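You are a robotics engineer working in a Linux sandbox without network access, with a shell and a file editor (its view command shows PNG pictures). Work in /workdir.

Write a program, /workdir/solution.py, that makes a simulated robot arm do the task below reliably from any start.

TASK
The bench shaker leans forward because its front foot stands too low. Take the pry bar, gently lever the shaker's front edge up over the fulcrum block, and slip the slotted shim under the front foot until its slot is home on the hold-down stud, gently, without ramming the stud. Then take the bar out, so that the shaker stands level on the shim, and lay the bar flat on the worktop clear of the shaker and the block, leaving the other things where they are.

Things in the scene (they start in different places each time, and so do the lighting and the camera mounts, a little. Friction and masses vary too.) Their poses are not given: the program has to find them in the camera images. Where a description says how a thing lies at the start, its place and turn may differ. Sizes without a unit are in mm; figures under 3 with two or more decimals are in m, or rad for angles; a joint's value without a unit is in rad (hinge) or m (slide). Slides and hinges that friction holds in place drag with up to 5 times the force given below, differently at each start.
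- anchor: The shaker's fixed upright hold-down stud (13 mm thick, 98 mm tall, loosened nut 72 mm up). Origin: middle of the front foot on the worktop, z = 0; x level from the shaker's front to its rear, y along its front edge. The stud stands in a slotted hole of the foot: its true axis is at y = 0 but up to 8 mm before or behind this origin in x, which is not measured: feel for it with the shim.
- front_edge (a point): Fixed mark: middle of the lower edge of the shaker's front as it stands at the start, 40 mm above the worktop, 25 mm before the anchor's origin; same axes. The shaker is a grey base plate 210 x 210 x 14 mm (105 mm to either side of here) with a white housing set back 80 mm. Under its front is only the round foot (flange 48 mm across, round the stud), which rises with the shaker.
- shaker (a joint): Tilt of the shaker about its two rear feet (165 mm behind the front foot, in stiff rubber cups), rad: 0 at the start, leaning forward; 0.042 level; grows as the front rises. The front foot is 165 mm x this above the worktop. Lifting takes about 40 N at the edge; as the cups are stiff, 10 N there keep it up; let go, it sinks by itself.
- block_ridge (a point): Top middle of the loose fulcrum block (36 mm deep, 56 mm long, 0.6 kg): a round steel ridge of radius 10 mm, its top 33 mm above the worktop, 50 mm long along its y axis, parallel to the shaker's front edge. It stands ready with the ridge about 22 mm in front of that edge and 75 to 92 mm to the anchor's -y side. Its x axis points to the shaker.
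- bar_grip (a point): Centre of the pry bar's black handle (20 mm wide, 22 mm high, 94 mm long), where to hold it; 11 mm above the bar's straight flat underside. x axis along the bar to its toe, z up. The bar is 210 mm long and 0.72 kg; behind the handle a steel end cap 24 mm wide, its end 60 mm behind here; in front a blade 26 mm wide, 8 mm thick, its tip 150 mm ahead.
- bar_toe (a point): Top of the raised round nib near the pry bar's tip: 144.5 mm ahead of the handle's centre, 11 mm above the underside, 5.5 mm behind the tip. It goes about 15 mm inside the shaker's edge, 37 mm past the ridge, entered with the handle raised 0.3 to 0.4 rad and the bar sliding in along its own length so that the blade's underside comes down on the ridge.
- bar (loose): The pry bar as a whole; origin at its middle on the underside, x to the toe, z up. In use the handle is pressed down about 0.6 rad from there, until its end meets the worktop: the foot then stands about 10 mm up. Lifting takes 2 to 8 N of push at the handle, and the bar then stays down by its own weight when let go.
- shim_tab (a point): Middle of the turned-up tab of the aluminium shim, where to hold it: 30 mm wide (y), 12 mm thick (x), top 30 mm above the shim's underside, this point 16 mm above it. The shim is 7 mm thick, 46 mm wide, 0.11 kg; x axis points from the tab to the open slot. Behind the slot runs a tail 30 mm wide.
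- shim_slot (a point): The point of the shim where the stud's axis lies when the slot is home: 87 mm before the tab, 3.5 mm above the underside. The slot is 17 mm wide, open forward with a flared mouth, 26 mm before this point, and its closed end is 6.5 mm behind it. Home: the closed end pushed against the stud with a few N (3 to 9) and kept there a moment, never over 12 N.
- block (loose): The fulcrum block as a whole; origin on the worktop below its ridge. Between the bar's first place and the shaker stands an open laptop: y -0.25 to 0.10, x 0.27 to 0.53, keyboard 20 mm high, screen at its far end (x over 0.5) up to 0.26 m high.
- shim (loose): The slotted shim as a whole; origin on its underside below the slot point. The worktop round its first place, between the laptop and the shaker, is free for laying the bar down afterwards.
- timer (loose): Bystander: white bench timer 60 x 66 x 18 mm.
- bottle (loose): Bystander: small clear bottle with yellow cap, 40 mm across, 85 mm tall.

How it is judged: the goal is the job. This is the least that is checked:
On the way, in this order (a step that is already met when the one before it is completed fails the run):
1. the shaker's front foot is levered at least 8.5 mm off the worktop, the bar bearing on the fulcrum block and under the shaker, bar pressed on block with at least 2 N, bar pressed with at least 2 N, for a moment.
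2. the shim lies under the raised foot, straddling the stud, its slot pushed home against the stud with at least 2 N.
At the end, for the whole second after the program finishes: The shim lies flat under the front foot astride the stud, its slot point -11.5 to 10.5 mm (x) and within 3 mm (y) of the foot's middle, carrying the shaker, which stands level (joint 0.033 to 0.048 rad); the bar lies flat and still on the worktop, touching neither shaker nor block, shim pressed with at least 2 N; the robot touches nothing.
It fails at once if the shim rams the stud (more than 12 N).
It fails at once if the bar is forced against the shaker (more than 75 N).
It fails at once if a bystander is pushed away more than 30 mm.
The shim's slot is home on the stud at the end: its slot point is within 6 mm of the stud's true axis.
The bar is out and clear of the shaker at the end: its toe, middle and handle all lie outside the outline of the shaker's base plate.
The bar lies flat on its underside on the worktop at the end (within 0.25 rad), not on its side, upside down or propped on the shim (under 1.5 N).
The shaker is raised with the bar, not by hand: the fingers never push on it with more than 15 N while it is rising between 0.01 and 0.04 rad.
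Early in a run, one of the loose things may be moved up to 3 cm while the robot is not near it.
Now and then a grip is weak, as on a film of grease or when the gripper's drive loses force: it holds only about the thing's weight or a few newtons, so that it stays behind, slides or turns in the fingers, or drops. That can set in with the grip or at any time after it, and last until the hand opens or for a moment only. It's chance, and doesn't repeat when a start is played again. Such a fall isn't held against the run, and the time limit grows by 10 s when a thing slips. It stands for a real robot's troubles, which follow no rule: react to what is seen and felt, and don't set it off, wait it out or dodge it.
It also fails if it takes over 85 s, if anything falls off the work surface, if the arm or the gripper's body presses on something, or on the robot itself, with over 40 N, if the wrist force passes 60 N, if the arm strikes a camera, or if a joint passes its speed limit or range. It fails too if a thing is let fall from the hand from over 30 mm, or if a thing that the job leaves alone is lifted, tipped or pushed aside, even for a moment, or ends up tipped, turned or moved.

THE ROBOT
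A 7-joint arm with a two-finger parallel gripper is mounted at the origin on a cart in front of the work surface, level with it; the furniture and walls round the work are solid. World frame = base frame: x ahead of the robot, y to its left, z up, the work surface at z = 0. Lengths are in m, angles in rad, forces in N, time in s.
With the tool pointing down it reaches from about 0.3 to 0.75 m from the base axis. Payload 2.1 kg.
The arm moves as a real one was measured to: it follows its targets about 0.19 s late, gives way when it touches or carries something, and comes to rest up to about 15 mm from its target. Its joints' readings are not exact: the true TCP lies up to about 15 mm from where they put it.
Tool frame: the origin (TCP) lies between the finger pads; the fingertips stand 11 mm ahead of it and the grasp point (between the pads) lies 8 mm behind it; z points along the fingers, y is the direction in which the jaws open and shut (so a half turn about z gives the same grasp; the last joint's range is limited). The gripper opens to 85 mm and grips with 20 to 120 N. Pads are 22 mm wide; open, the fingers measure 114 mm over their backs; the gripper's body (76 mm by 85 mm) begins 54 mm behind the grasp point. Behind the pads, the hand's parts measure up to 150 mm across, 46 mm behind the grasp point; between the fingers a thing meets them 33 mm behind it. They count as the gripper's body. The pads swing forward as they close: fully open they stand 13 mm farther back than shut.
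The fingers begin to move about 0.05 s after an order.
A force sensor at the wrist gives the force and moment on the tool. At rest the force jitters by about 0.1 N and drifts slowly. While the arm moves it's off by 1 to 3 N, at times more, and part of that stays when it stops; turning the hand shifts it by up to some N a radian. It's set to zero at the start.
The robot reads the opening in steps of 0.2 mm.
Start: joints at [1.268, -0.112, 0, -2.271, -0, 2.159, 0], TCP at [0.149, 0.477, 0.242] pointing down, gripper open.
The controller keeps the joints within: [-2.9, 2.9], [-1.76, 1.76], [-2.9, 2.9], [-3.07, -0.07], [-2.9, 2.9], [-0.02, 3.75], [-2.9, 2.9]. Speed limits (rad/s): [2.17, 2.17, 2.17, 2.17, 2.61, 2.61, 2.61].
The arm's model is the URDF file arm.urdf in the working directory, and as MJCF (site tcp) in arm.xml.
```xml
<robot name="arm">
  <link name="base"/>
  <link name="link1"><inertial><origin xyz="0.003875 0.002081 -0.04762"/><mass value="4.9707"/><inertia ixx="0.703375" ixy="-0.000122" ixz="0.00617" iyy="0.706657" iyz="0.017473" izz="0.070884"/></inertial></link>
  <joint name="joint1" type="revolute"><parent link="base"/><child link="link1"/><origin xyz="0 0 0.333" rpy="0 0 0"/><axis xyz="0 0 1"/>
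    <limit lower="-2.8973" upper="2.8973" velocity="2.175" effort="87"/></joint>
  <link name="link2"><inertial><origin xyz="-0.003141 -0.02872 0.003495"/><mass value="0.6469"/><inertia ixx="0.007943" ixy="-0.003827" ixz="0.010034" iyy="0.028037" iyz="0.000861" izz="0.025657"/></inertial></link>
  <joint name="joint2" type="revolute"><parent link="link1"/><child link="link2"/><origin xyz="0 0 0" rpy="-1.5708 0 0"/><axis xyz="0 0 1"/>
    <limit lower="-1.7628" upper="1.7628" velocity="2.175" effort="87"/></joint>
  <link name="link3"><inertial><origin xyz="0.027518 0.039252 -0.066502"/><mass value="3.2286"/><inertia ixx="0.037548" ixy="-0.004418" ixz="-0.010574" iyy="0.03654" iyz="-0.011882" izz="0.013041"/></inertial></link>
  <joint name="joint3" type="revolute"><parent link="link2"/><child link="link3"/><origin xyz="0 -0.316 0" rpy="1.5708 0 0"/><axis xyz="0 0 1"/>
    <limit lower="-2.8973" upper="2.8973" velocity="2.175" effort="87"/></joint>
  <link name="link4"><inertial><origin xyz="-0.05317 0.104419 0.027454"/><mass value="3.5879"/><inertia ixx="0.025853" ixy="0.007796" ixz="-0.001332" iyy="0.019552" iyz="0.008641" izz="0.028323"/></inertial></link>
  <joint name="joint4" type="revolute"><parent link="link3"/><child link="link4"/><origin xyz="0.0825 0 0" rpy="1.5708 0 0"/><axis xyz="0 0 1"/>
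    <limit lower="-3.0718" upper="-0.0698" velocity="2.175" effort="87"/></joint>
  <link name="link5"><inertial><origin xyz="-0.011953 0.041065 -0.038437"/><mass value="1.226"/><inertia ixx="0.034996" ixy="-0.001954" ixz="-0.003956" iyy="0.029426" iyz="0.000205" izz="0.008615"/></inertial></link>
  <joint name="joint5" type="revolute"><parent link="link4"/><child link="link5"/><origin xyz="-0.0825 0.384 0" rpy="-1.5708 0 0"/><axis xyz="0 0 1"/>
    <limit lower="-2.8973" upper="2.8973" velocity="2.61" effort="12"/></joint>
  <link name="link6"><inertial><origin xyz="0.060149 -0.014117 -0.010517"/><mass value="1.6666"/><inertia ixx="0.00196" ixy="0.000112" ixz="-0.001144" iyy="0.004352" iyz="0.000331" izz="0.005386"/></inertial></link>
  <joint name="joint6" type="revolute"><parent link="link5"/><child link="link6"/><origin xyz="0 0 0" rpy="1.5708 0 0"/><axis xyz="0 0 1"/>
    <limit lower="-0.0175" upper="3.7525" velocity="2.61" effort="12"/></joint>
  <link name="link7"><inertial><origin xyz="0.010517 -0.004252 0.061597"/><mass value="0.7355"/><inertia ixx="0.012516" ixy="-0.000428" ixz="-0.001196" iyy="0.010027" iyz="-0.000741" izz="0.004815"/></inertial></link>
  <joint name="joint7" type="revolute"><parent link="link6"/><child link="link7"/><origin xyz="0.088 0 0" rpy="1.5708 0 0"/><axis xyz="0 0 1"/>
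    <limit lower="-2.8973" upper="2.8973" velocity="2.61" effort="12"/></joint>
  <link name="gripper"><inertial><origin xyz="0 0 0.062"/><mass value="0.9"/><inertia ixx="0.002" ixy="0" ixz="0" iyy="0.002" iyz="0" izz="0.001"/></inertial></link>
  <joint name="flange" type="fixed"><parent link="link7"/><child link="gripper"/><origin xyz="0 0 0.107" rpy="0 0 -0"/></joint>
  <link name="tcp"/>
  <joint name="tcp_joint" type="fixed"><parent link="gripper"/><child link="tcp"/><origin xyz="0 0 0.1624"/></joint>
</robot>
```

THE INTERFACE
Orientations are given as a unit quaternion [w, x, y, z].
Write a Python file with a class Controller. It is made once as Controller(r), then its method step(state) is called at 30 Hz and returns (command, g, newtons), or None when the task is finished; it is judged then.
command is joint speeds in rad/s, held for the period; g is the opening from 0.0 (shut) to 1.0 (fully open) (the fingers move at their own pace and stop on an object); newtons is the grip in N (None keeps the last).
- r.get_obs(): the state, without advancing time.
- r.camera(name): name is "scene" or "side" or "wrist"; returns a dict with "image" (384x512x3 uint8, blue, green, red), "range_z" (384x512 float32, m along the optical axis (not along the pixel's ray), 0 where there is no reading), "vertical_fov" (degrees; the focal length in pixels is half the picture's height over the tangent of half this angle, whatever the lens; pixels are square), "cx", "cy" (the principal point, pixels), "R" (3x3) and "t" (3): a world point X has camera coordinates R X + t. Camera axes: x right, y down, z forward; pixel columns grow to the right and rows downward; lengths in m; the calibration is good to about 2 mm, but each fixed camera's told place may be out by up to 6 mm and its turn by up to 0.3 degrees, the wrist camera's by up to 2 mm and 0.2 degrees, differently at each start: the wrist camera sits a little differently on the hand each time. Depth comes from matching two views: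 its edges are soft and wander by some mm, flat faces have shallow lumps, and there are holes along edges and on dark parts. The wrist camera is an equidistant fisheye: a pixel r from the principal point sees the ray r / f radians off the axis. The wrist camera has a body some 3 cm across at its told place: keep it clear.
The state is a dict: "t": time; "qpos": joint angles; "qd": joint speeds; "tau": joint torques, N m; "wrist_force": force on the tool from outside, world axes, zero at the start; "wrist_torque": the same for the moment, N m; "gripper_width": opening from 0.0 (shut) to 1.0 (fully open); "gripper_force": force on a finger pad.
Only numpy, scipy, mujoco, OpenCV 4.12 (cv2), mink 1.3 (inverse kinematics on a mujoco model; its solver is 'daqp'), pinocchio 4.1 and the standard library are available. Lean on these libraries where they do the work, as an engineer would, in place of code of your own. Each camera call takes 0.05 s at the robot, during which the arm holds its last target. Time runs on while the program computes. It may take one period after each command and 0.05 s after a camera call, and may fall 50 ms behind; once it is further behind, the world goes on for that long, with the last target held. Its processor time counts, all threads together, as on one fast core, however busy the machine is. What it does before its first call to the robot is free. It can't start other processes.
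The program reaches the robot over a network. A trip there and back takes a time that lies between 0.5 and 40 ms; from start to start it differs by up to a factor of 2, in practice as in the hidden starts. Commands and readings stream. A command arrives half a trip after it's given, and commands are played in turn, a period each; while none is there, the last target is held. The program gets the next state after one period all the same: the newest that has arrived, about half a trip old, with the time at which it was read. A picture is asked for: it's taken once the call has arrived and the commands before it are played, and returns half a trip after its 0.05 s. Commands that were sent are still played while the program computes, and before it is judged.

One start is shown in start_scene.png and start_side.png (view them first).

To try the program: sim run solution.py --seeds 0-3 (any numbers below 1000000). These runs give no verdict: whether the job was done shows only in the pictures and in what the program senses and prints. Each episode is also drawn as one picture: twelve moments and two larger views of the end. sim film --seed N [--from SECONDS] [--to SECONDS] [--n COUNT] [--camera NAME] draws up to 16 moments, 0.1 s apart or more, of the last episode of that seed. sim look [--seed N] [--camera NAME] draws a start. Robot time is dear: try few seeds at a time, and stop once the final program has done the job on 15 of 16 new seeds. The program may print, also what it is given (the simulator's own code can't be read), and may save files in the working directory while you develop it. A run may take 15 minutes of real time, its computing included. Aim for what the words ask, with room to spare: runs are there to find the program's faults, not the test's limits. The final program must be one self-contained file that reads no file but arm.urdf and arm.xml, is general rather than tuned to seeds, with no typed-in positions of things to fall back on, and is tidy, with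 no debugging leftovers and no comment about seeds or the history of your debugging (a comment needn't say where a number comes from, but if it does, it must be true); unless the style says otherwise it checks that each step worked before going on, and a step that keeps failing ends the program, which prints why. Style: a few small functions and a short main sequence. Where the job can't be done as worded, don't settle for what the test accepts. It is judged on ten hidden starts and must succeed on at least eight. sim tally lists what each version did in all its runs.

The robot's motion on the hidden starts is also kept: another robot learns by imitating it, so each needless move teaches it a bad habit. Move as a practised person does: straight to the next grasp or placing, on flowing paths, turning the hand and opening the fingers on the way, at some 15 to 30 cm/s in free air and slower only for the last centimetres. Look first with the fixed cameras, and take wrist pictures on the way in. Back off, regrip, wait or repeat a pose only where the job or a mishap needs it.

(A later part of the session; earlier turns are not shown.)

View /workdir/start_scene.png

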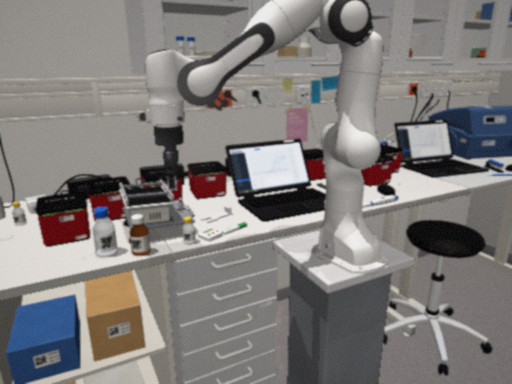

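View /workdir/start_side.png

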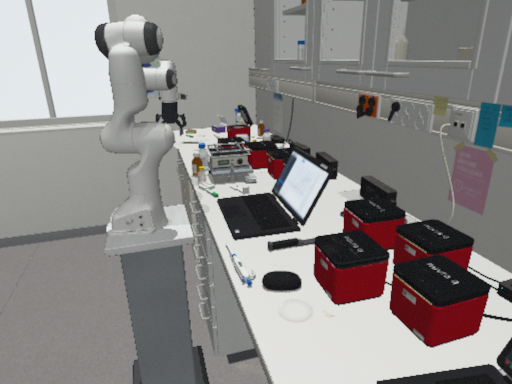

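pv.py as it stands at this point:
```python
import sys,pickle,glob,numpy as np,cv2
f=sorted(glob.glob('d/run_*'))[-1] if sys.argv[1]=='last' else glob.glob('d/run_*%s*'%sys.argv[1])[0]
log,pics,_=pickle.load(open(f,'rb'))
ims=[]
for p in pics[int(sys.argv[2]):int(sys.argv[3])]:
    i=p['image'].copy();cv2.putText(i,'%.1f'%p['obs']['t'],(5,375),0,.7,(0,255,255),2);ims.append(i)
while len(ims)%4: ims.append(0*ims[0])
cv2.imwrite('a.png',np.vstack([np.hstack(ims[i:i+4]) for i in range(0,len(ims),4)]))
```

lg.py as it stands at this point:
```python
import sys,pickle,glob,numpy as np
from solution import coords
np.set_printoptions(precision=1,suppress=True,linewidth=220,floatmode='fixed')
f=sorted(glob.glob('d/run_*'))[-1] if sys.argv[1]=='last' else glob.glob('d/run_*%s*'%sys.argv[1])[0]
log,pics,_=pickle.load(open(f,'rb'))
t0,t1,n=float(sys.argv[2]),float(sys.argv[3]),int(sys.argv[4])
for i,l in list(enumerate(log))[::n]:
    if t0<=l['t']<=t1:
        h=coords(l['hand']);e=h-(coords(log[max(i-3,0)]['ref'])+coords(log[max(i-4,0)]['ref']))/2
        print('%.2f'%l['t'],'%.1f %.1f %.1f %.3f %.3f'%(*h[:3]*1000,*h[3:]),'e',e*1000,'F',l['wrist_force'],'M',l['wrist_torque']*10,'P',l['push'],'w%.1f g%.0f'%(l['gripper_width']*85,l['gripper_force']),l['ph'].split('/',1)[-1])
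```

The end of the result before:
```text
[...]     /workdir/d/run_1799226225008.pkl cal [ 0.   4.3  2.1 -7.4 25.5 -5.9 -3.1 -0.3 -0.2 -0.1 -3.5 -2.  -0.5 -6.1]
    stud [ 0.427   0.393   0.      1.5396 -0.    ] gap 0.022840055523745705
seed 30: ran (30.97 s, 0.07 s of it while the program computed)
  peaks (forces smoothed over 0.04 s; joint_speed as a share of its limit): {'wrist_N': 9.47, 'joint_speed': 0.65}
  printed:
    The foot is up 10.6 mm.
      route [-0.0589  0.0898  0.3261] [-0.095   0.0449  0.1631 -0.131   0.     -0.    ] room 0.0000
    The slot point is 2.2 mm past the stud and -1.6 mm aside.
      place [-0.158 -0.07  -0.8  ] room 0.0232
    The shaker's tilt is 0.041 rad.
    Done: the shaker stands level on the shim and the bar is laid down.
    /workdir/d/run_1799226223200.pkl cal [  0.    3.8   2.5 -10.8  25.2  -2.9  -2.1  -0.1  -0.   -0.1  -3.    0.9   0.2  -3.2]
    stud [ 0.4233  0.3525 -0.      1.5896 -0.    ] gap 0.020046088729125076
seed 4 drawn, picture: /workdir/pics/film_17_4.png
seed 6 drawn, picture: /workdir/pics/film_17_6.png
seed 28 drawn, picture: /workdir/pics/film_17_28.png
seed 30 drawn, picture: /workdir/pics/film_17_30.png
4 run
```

```bash
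cd /workdir; python pv.py 230937 2 14; mv a.png b.png; python pv.py 223200 2 18; python lg.py 230937 5.5 14 4;  python lg.py 223200 16 19.5 3
```

View /workdir/a.png

View /workdir/b.png

```text
5.51 259.3 -396.5 132.7 2.466 -0.048 e [-0.5 -0.2  0.6 15.1  2.1] F [ 0.9 -0.6  1.8] M [ 0.1  0.8 -0.0] P [0.0 0.0 0.0] w40.1 g0 pick/run
5.64 259.6 -395.9 126.6 2.627 -0.057 e [ 0.3  0.2  0.7 15.6  1.9] F [0.1 0.4 0.3] M [0.1 0.4 0.2] P [0.0 0.0 0.0] w40.1 g0 pick/run
5.78 259.7 -395.7 120.6 2.788 -0.067 e [ 0.9  0.2  0.8 15.6  1.8] F [-1.0 -1.3  0.9] M [-0.1  0.0  0.1] P [0.0 0.0 0.0] w40.1 g0 pick/run
5.91 259.0 -395.3 114.2 2.948 -0.076 e [ 0.6  0.3  0.6 15.2  1.5] F [-0.3 -0.3  0.1] M [-0.0 -0.0  0.0] P [0.0 0.0 0.0] w40.1 g0 pick/run
6.04 258.2 -395.0 107.9 3.108 -0.086 e [ 0.4  0.4  0.6 14.8  1.1] F [ 0.3 -0.5  0.1] M [ 0.2 -0.3  0.0] P [0.0 0.0 0.0] w40.1 g0 pick/run
6.17 257.3 -395.1 101.8 -3.015 -0.096 e [-0.0  0.1  0.6 14.2  0.6] F [-0.4 -0.7 -0.4] M [ 0.3 -0.6  0.1] P [0.0 0.0 0.0] w40.1 g0 pick/run
6.31 256.7 -395.0 95.6 -2.855 -0.106 e [-0.2  0.0  0.6 13.9  0.1] F [-0.2 -0.3  0.3] M [ 0.7 -0.7  0.0] P [0.0 0.0 0.0] w40.1 g0 pick/run
6.44 256.2 -394.7 89.5 -2.695 -0.116 e [-0.1  0.1  0.7 13.7 -0.3] F [-0.1  0.6  0.3] M [ 0.8 -1.0 -0.0] P [0.0 0.0 0.0] w40.1 g0 pick/run
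6.58 255.8 -394.3 83.3 -2.534 -0.125 e [ 0.0  0.2  0.7 13.7 -0.8] F [ 0.3 -0.9 -0.3] M [ 1.2 -1.1  0.1] P [0.0 0.0 0.0] w40.1 g0 pick/run
6.71 255.3 -394.0 77.1 -2.374 -0.135 e [ 0.0  0.3  0.7 13.5 -1.3] F [-0.2  0.9 -0.1] M [ 1.7 -0.9 -0.2] P [0.0 0.0 0.0] w40.1 g0 pick/run
6.84 254.5 -394.0 70.9 -2.213 -0.145 e [-0.3  0.1  0.7 13.2 -1.7] F [ 0.7 -0.1  1.1] M [ 1.9 -1.0  0.0] P [0.0 0.0 0.0] w40.1 g0 pick/run
6.97 253.9 -393.8 64.7 -2.053 -0.155 e [-0.4  0.1  0.7 13.1 -2.1] F [-0.1 -0.3  1.4] M [ 2.3 -0.7 -0.1] P [0.0 0.0 0.0] w40.1 g0 pick/run
7.11 253.3 -393.6 58.6 -1.892 -0.164 e [-0.5  0.1  0.7 13.1 -2.5] F [-1.1  0.8  1.2] M [ 2.6 -0.4 -0.2] P [0.0 0.0 0.0] w40.1 g0 pick/run
7.24 252.8 -393.2 52.4 -1.732 -0.174 e [-0.5  0.2  0.7 13.2 -2.5] F [-0.9  0.2 -0.9] M [ 2.9 -0.2 -0.2] P [0.0 0.0 0.0] w40.1 g0 pick/run
7.38 252.6 -392.7 46.1 -1.575 -0.182 e [-0.2  0.5  0.8 14.8 -2.1] F [-0.0  0.5  0.4] M [3.4 0.3 0.0] P [0.0 0.0 0.0] w40.1 g0 pick/run
7.51 252.5 -393.0 38.2 -1.483 -0.187 e [-0.1  1.0  1.0 14.4 -1.6] F [-0.8 -0.2  0.0] M [3.5 0.8 0.2] P [0.0 0.0 0.0] w40.1 g0 pick/run
7.64 252.9 -395.2 28.0 -1.478 -0.188 e [ 0.2  0.6  1.1  6.5 -1.4] F [ 0.4  0.0 -0.9] M [ 3.3  0.6 -0.0] P [0.0 0.0 0.0] w40.1 g0 pick/run
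7.78 253.8 -397.8 17.9 -1.484 -0.188 e [ 0.9 -0.2  0.9  0.2 -2.0] F [-0.1 -0.2 -0.2] M [ 3.4  0.5 -0.1] P [0.0 0.0 0.0] w40.1 g0 pick/run
7.91 253.9 -399.0 12.8 -1.486 -0.188 e [ 1.0 -0.5  0.4 -1.9 -1.7] F [-0.4 -0.2 -0.3] M [ 3.3  0.4 -0.2] P [0.0 0.0 0.0] w40.1 g0 pick/wait
8.04 253.6 -399.4 12.7 -1.487 -0.188 e [ 0.7 -0.8  0.6 -2.7 -2.1] F [-0.3 -0.1  0.2] M [ 3.4  0.4 -0.1] P [0.0 0.0 0.0] w30.5 g0 pick/wait
8.24 251.7 -400.0 13.2 -1.490 -0.189 e [-1.3 -1.4  1.1 -5.5 -2.8] F [-1.0  1.3  3.4] M [ 5.6  4.4 -3.5] P [0.0 0.0 0.0] w18.9 g106 rest_bar/wait
8.38 251.2 -400.6 13.6 -1.491 -0.187 e [-1.8 -2.1  1.4 -7.2 -5.1] F [-1.3 -0.6  1.8] M [-0.6  4.2 -2.5] P [0.0 0.0 0.0] w18.9 g106 rest_bar/wait
8.51 251.1 -401.3 13.9 -1.476 -0.141 e [ -1.9  -2.7   1.1   8.1 -21.8] F [-2.3 -2.6 -9.6] M [-13.4   0.0  -9.2] P [0.0 0.0 0.0] w18.9 g105 rest_bar/run
8.64 250.6 -401.8 14.0 -1.488 -0.038 e [ -2.4  -3.2   0.2  -4.2 -13.0] F [-2.6 -0.1 -0.9] M [-8.2  5.6 -2.6] P [0.0 0.0 0.0] w18.9 g105 rest_bar/run
8.78 250.5 -401.9 14.1 -1.490 -0.004 e [-2.5 -3.4  0.1 -6.1 -3.8] F [-3.8 -1.3  0.3] M [-17.4  15.7  -1.7] P [0.0 0.0 0.0] w18.9 g105 release/wait
8.91 250.4 -402.1 14.1 -1.491 -0.004 e [-0.2 -0.2  0.0 -0.3  5.7] F [  1.4  -2.4 -14.8] M [-16.8  -0.6  -1.4] P [0.0 0.0 0.0] w19.7 g82 release/wait
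9.04 251.4 -402.6 13.6 -1.492 -0.006 e [ 0.9 -0.7 -0.5 -1.6  3.1] F [0.1 0.1 0.5] M [-0.1  0.0  0.0] P [0.0 0.0 0.0] w38.4 g0 rise/run
9.18 252.1 -403.0 14.2 -1.492 -0.009 e [ 1.5 -1.1 -0.6 -2.0  0.7] F [-0.3 -0.4 -0.8] M [-0.2  0.3 -0.1] P [0.0 0.0 0.0] w41.0 g0 rise/run
9.31 251.6 -402.4 23.7 -1.493 -0.009 e [ 1.0 -0.4 -1.4 -2.0 -0.0] F [ 0.8  0.2 -1.0] M [0.2 0.4 0.0] P [0.0 0.0 0.0] w41.0 g0 rise/run
9.44 251.6 -402.5 47.9 -1.493 -0.008 e [ 0.8 -0.4  0.9 -2.0 -1.1] F [ 0.3  0.6 -0.4] M [ 0.0  0.3 -0.1] P [0.0 0.0 0.0] w41.0 g0 rise/run
9.70 251.4 -402.3 84.7 -1.494 -0.008 e [ 0.5 -0.0 15.7 -2.6 -2.2] F [-0.3  0.0  0.8] M [ 0.0  0.4 -0.0] P [0.0 0.0 0.0] w40.5 g0 pick/find_anywhere/search
9.83 250.9 -401.5 86.0 -1.494 -0.005 e [-0.1  0.8  4.0 -2.7  0.3] F [-0.4 -0.1 -0.3] M [-0.1  0.3 -0.1] P [0.0 0.0 0.0] w40.1 g0 pick/find_anywhere/search
9.97 250.2 -400.7 95.8 -1.493 -0.004 e [-0.7  1.5 -6.3 -1.7  4.4] F [-1.2  0.4 -3.9] M [0.2 0.6 0.2] P [0.0 0.0 0.0] w40.1 g0 pick/find_anywhere/search
10.10 251.1 -402.0 130.8 -1.492 -0.012 e [ 0.4 -0.0 -3.3 -1.1  2.5] F [-0.1  0.4  1.9] M [-0.2  0.3 -0.2] P [0.0 0.0 0.0] w40.1 g0 pick/find_anywhere/search
10.23 251.9 -402.7 159.0 -1.492 -0.022 e [ 1.3 -0.8  4.5 -1.1 -3.0] F [-0.2 -0.5  3.9] M [0.2 0.4 0.1] P [0.0 0.0 0.0] w40.1 g0 pick/run
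10.37 252.0 -402.2 155.1 -1.516 -0.023 e [ 0.7 -0.2  4.5  0.6 -3.7] F [-1.6  0.3 -0.3] M [0.3 0.8 0.2] P [0.0 0.0 0.0] w40.1 g0 pick/run
10.50 253.6 -401.8 143.9 -1.637 -0.020 e [-0.6  1.0 -0.4 -5.5 -0.9] F [-0.9  1.5 -0.5] M [0.4 0.8 0.1] P [0.0 0.0 0.0] w40.1 g0 pick/run
10.63 257.9 -402.9 139.8 -1.803 -0.019 e [ -0.3   0.9  -0.9 -13.9  -0.9] F [-0.5 -1.3  0.2] M [-0.0  0.4 -0.3] P [0.0 0.0 0.0] w40.1 g0 pick/run
10.77 262.4 -404.2 137.2 -1.966 -0.019 e [  0.2   0.5   0.1 -16.6  -1.3] F [-0.9 -0.9 -0.8] M [ 0.2  0.6 -0.2] P [0.0 0.0 0.0] w40.1 g0 pick/run
10.90 266.6 -405.4 134.2 -2.126 -0.018 e [  0.2   0.4   0.6 -17.5  -1.1] F [-0.1 -1.2  1.6] M [ 0.0  0.6 -0.2] P [0.0 0.0 0.0] w40.1 g0 pick/run
11.03 270.7 -406.4 130.8 -2.286 -0.017 e [  0.4   0.4   0.7 -17.5  -0.5] F [-1.5  0.2  1.7] M [-0.2  0.8 -0.1] P [0.0 0.0 0.0] w40.1 g0 pick/run
11.17 275.0 -407.3 127.2 -2.445 -0.015 e [  0.6   0.6   0.7 -17.2  -0.0] F [ 1.6 -0.4  0.8] M [-0.1  0.7  0.1] P [0.0 0.0 0.0] w40.1 g0 pick/run
11.30 279.1 -408.4 123.7 -2.604 -0.015 e [  0.6   0.5   0.7 -16.7   0.1] F [-0.8 -0.9  0.1] M [-0.1  1.0 -0.1] P [0.0 0.0 0.0] w40.1 g0 pick/run
11.43 283.3 -409.4 120.1 -2.765 -0.012 e [  0.8   0.5   0.7 -17.2   1.7] F [-0.1  0.4  0.5] M [ 0.1  0.9 -0.0] P [0.0 0.0 0.0] w40.1 g0 pick/run
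11.57 287.5 -410.4 116.6 -2.924 -0.010 e [  0.9   0.5   0.8 -17.3   2.8] F [-0.2 -0.6  0.5] M [0.1 1.0 0.0] P [0.0 0.0 0.0] w40.1 g0 pick/run
11.70 291.5 -411.4 113.1 -3.084 -0.009 e [  0.9   0.5   0.8 -17.2   3.5] F [ 1.4 -0.4  0.3] M [ 0.0  1.2 -0.1] P [0.0 0.0 0.0] w40.1 g0 pick/run
11.83 295.6 -412.5 109.6 3.040 -0.008 e [  0.9   0.4   0.8 -17.1   3.9] F [ 1.4 -1.3  0.3] M [0.4 1.0 0.1] P [0.0 0.0 0.0] w40.1 g0 pick/run
11.97 299.7 -413.5 106.1 2.880 -0.007 e [  0.9   0.4   0.8 -16.9   4.3] F [-0.6 -1.5  0.8] M [ 0.4  1.5 -0.2] P [0.0 0.0 0.0] w40.1 g0 pick/run
12.10 303.7 -414.6 102.5 2.721 -0.006 e [  0.9   0.4   0.8 -16.8   4.5] F [-0.6 -0.9  0.9] M [0.4 1.3 0.2] P [0.0 0.0 0.0] w40.1 g0 pick/run
12.23 307.7 -415.6 99.0 2.561 -0.005 e [  0.9   0.4   0.9 -16.7   4.5] F [ 0.1 -0.3  0.2] M [0.5 1.3 0.2] P [0.0 0.0 0.0] w40.1 g0 pick/run
12.37 311.8 -416.6 95.4 2.402 -0.004 e [  0.9   0.4   0.9 -16.5   4.4] F [ 1.0 -1.4  0.9] M [0.6 1.4 0.3] P [0.0 0.0 0.0] w40.1 g0 pick/run
12.50 315.8 -417.6 91.9 2.242 -0.004 e [  0.8   0.4   0.9 -16.4   4.2] F [ 0.4 -0.5  0.1] M [0.8 1.3 0.3] P [0.0 0.0 0.0] w40.1 g0 pick/run
12.63 319.8 -418.6 88.3 2.083 -0.003 e [  0.8   0.4   0.8 -16.3   3.9] F [ 0.8 -1.7  0.8] M [0.7 1.4 0.3] P [0.0 0.0 0.0] w40.1 g0 pick/run
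12.77 323.9 -419.6 84.8 1.923 -0.003 e [  0.8   0.4   0.8 -16.2   3.4] F [-0.7 -1.5  0.3] M [0.8 1.2 0.3] P [0.0 0.0 0.0] w40.1 g0 pick/run
12.90 327.9 -420.6 81.2 1.763 -0.003 e [  0.7   0.5   0.8 -16.1   2.8] F [-1.2 -0.2 -0.3] M [1.0 1.1 0.3] P [0.0 0.0 0.0] w40.1 g0 pick/run
13.03 331.9 -421.6 77.7 1.604 -0.003 e [  0.7   0.5   0.8 -16.1   2.2] F [-0.5 -1.3 -1.3] M [1.0 1.0 0.3] P [0.0 0.0 0.0] w40.1 g0 pick/run
13.17 335.9 -422.6 74.1 1.444 -0.003 e [  0.6   0.6   0.8 -16.0   1.6] F [ 0.6  0.2 -0.1] M [1.2 1.0 0.3] P [0.0 0.0 0.0] w40.1 g0 pick/run
13.30 339.9 -423.6 70.5 1.285 -0.003 e [  0.6   0.6   0.8 -16.0   0.9] F [-0.9 -1.7 -0.7] M [1.1 0.9 0.3] P [0.0 0.0 0.0] w40.1 g0 pick/run
13.43 343.9 -424.6 67.0 1.125 -0.002 e [  0.6   0.6   0.8 -15.8   0.4] F [-1.8 -0.7 -0.2] M [1.3 0.8 0.3] P [0.0 0.0 0.0] w40.1 g0 pick/run
13.57 347.9 -425.6 63.4 0.966 -0.001 e [  0.4   0.6   0.7 -15.5   0.5] F [-1.1 -0.8  0.4] M [1.1 0.6 0.4] P [0.0 0.0 0.0] w40.1 g0 pick/run
13.70 351.9 -426.6 59.8 0.806 -0.001 e [  0.4   0.6   0.7 -15.4   0.2] F [-1.2 -0.9 -0.4] M [1.1 0.5 0.4] P [0.0 0.0 0.0] w40.1 g0 pick/run
13.83 355.9 -427.6 56.3 0.647 -0.001 e [  0.3   0.7   0.7 -15.4  -0.1] F [-0.1 -1.1  1.3] M [1.1 0.5 0.4] P [0.0 0.0 0.0] w40.1 g0 pick/run
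13.97 359.9 -428.6 52.7 0.487 -0.000 e [  0.3   0.7   0.7 -15.3  -0.4] F [-0.9 -0.8 -1.1] M [1.1 0.2 0.3] P [0.0 0.0 0.0] w40.1 g0 pick/run
16.07 336.3 289.7 33.9 1.934 -0.000 e [-0.3 -1.2  1.0 -3.0  0.2] F [-1.5  0.2 -0.4] M [ 1.4  1.3 -0.1] P [ 0.0 -0.0 -0.0] w49.9 g0 pick/run
16.18 336.3 290.9 26.7 1.935 -0.001 e [-0.2 -0.0  1.9 -2.2 -0.5] F [-0.8 -0.6 -0.5] M [ 1.4  1.3 -0.0] P [ 0.0 -0.0 -0.0] w49.9 g0 pick/run
16.27 336.5 291.1 19.9 1.935 -0.001 e [ 0.0  0.2  1.5 -2.4 -0.5] F [-0.4  0.3 -1.0] M [1.3 1.1 0.1] P [ 0.0 -0.0 -0.0] w49.9 g0 pick/run
16.38 336.5 291.1 16.4 1.935 -0.001 e [ 0.0  0.2  0.9 -2.4 -0.3] F [-0.3  0.3 -0.5] M [1.1 1.1 0.2] P [ 0.0 -0.0 -0.0] w49.9 g0 pick/wait
16.48 336.6 291.2 16.1 1.935 -0.001 e [ 0.1  0.3  1.0 -2.4 -0.4] F [-0.2  0.3 -0.5] M [ 1.2  1.0 -0.0] P [ 0.0 -0.0 -0.0] w46.5 g0 pick/wait
16.57 336.7 291.2 16.2 1.935 -0.001 e [ 0.2  0.3  1.0 -2.4 -0.4] F [ 0.0 -0.0 -0.5] M [1.0 1.2 0.1] P [ 0.0 -0.0 -0.0] w31.9 g0 pick/wait
16.74 337.1 291.6 16.6 1.935 -0.002 e [ 0.6  0.7  1.4 -2.4 -0.9] F [-0.0  0.2  0.9] M [1.2 0.9 0.1] P [ 0.0 -0.0 -1.1] w27.8 g100 line_up_shim/run
16.84 337.1 291.6 16.6 1.935 -0.002 e [ 0.3  0.9  1.4 -1.2 -0.9] F [-0.7  0.4  2.4] M [1.6 3.2 0.1] P [ 0.0 -0.0 -1.4] w27.8 g100 line_up_shim/run
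16.94 338.9 290.0 16.6 1.928 -0.002 e [-0.8  1.5  1.3  2.5 -0.9] F [-1.2  1.8  1.1] M [2.9 3.7 0.2] P [ 0.0 -0.0 -1.5] w27.8 g100 line_up_shim/run
17.04 344.9 284.6 16.6 1.905 -0.001 e [-1.2  1.0  1.0  1.9 -0.4] F [-0.9  1.0 -0.3] M [2.4 2.4 0.1] P [ 0.0 -0.0 -1.5] w27.8 g100 line_up_shim/run
17.14 353.7 277.4 16.6 1.874 -0.001 e [-0.4 -0.2  0.7  0.0  0.0] F [-0.2  0.1 -0.3] M [1.9 1.7 0.2] P [ 0.0 -0.0 -1.5] w27.8 g100 line_up_shim/run
17.24 362.4 270.4 16.6 1.844 -0.001 e [ 0.1 -1.0  0.4 -1.1  0.4] F [-1.2 -0.2 -0.3] M [1.9 1.6 0.2] P [ 0.0 -0.0 -1.5] w27.8 g100 line_up_shim/run
17.34 370.6 264.0 16.7 1.814 -0.001 e [ 0.2 -1.3  0.0 -1.4  0.9] F [-0.6  1.2 -0.0] M [1.9 1.6 0.2] P [ 0.0 -0.0 -1.5] w27.8 g100 line_up_shim/run
17.44 378.5 257.9 16.7 1.785 -0.001 e [-0.1 -1.2 -0.3 -1.4  1.0] F [-0.3  0.9  0.4] M [2.1 1.5 0.0] P [ 0.0 -0.0 -1.5] w27.8 g100 line_up_shim/run
17.54 386.4 251.8 16.7 1.756 -0.001 e [-0.3 -1.0 -0.4 -1.3  1.1] F [-0.1  0.8  0.5] M [2.0 1.6 0.1] P [ 0.0 -0.0 -1.5] w27.8 g100 line_up_shim/run
17.64 394.3 245.7 16.7 1.727 -0.001 e [-0.4 -0.9 -0.5 -1.2  1.1] F [-0.1  0.1 -0.5] M [2.0 1.7 0.1] P [ 0.0 -0.0 -1.5] w27.8 g100 line_up_shim/run
17.74 402.2 239.6 16.7 1.699 -0.001 e [-0.5 -0.7 -0.5 -1.2  1.0] F [-0.8 -0.2  1.1] M [1.6 1.1 0.3] P [ 0.0 -0.0 -1.5] w27.8 g100 line_up_shim/run
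17.84 408.9 233.5 16.8 1.674 -0.001 e [-1.8 -0.5 -0.4  3.1  1.7] F [-2.0  0.4  0.1] M [0.7 6.9 1.6] P [ 0.0 -0.0 -1.5] w27.8 g100 line_up_shim/run
17.94 416.2 227.5 16.8 1.644 -0.001 e [-2.4 -0.4 -0.3  1.2  1.4] F [-0.2  0.2 -0.7] M [ 1.6  1.2 -0.0] P [ 0.0 -0.0 -1.5] w27.8 g100 line_up_shim/run
18.11 426.9 220.9 16.7 1.609 -0.002 e [  1.9  -2.3  -0.4 -11.0   0.3] F [ 0.4 -0.4  0.2] M [0.8 0.5 0.1] P [ 0.0 -0.0 -1.5] w27.8 g100 push_shim_home/wait
18.21 428.1 221.1 16.7 1.604 -0.002 e [ 0.4 -0.9 -0.4 -6.2  0.3] F [-0.1 -0.6  0.3] M [ 0.3  0.9 -0.1] P [ 0.0 -0.0 -1.5] w27.8 g100 push_shim_home/wait
18.31 427.7 222.1 16.7 1.604 -0.002 e [-0.2 -1.1 -0.4 -4.3  0.2] F [ 0.1 -0.9 -0.5] M [ 0.0  0.4 -0.1] P [ 0.0 -0.0 -1.5] w27.8 g100 push_shim_home/run
18.41 427.2 224.1 16.7 1.605 -0.002 e [-0.4 -1.0 -0.4 -2.2  0.5] F [-0.3 -0.6  0.7] M [ 0.2  0.3 -0.0] P [ 0.0 -0.0 -1.5] w27.8 g100 push_shim_home/run
18.51 426.8 226.2 16.7 1.604 -0.001 e [-0.4 -1.0 -0.4 -1.4  0.7] F [-0.2 -0.8  0.6] M [ 0.4  0.5 -0.2] P [ 0.0 -0.0 -1.5] w27.8 g100 push_shim_home/run
18.61 426.5 228.2 16.7 1.603 -0.001 e [-0.4 -1.0 -0.4 -1.2  0.7] F [ 0.6 -0.9  1.1] M [ 0.4  0.6 -0.2] P [ 0.0 -0.0 -1.5] w27.8 g100 push_shim_home/run
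18.71 426.4 230.5 16.7 1.602 -0.001 e [-0.3 -1.1 -0.4 -1.1  0.7] F [ 0.2 -0.3  1.2] M [ 0.4  0.5 -0.1] P [ 0.0 -0.0 -1.5] w27.8 g100 push_shim_home/run
18.81 426.4 233.0 16.7 1.603 -0.001 e [-0.3 -1.1 -0.3 -0.9  0.7] F [-0.4 -1.0  0.4] M [0.4 0.5 0.0] P [ 0.0 -0.0 -1.5] w27.8 g100 push_shim_home/run
18.91 426.3 235.5 16.7 1.603 -0.001 e [-0.3 -1.0 -0.3 -0.8  0.7] F [ 0.0 -1.0  0.1] M [ 0.4  0.4 -0.1] P [ 0.0 -0.0 -1.5] w27.8 g100 push_shim_home/run
19.01 426.3 238.0 16.7 1.603 -0.001 e [-0.3 -1.0 -0.3 -0.7  0.7] F [ 0.3 -0.9  0.4] M [ 0.5  0.5 -0.2] P [ 0.0 -0.0 -1.5] w27.8 g100 push_shim_home/run
19.11 426.2 240.6 16.7 1.603 -0.001 e [-0.3 -0.9 -0.3 -0.6  0.6] F [ 0.0 -0.9 -0.2] M [ 0.4  0.6 -0.2] P [ 0.0 -0.0 -1.5] w27.8 g100 push_shim_home/run
19.21 426.2 243.1 16.7 1.603 -0.001 e [-0.3 -0.9 -0.3 -0.6  0.6] F [-0.2 -0.8  0.4] M [ 0.5  0.5 -0.2] P [ 0.0 -0.0 -1.5] w27.8 g100 push_shim_home/run
19.31 426.1 245.6 16.7 1.603 -0.001 e [-0.3 -0.9 -0.3 -0.5  0.6] F [ 0.1 -0.7  0.4] M [ 0.5  0.6 -0.2] P [ 0.0 -0.0 -1.5] w27.8 g100 push_shim_home/run
19.41 426.1 248.1 16.7 1.603 -0.001 e [-0.3 -0.9 -0.3 -0.5  0.6] F [ 0.1 -0.6  0.2] M [ 0.4  0.6 -0.1] P [ 0.0 -0.0 -1.5] w27.8 g100 push_shim_home/run
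```

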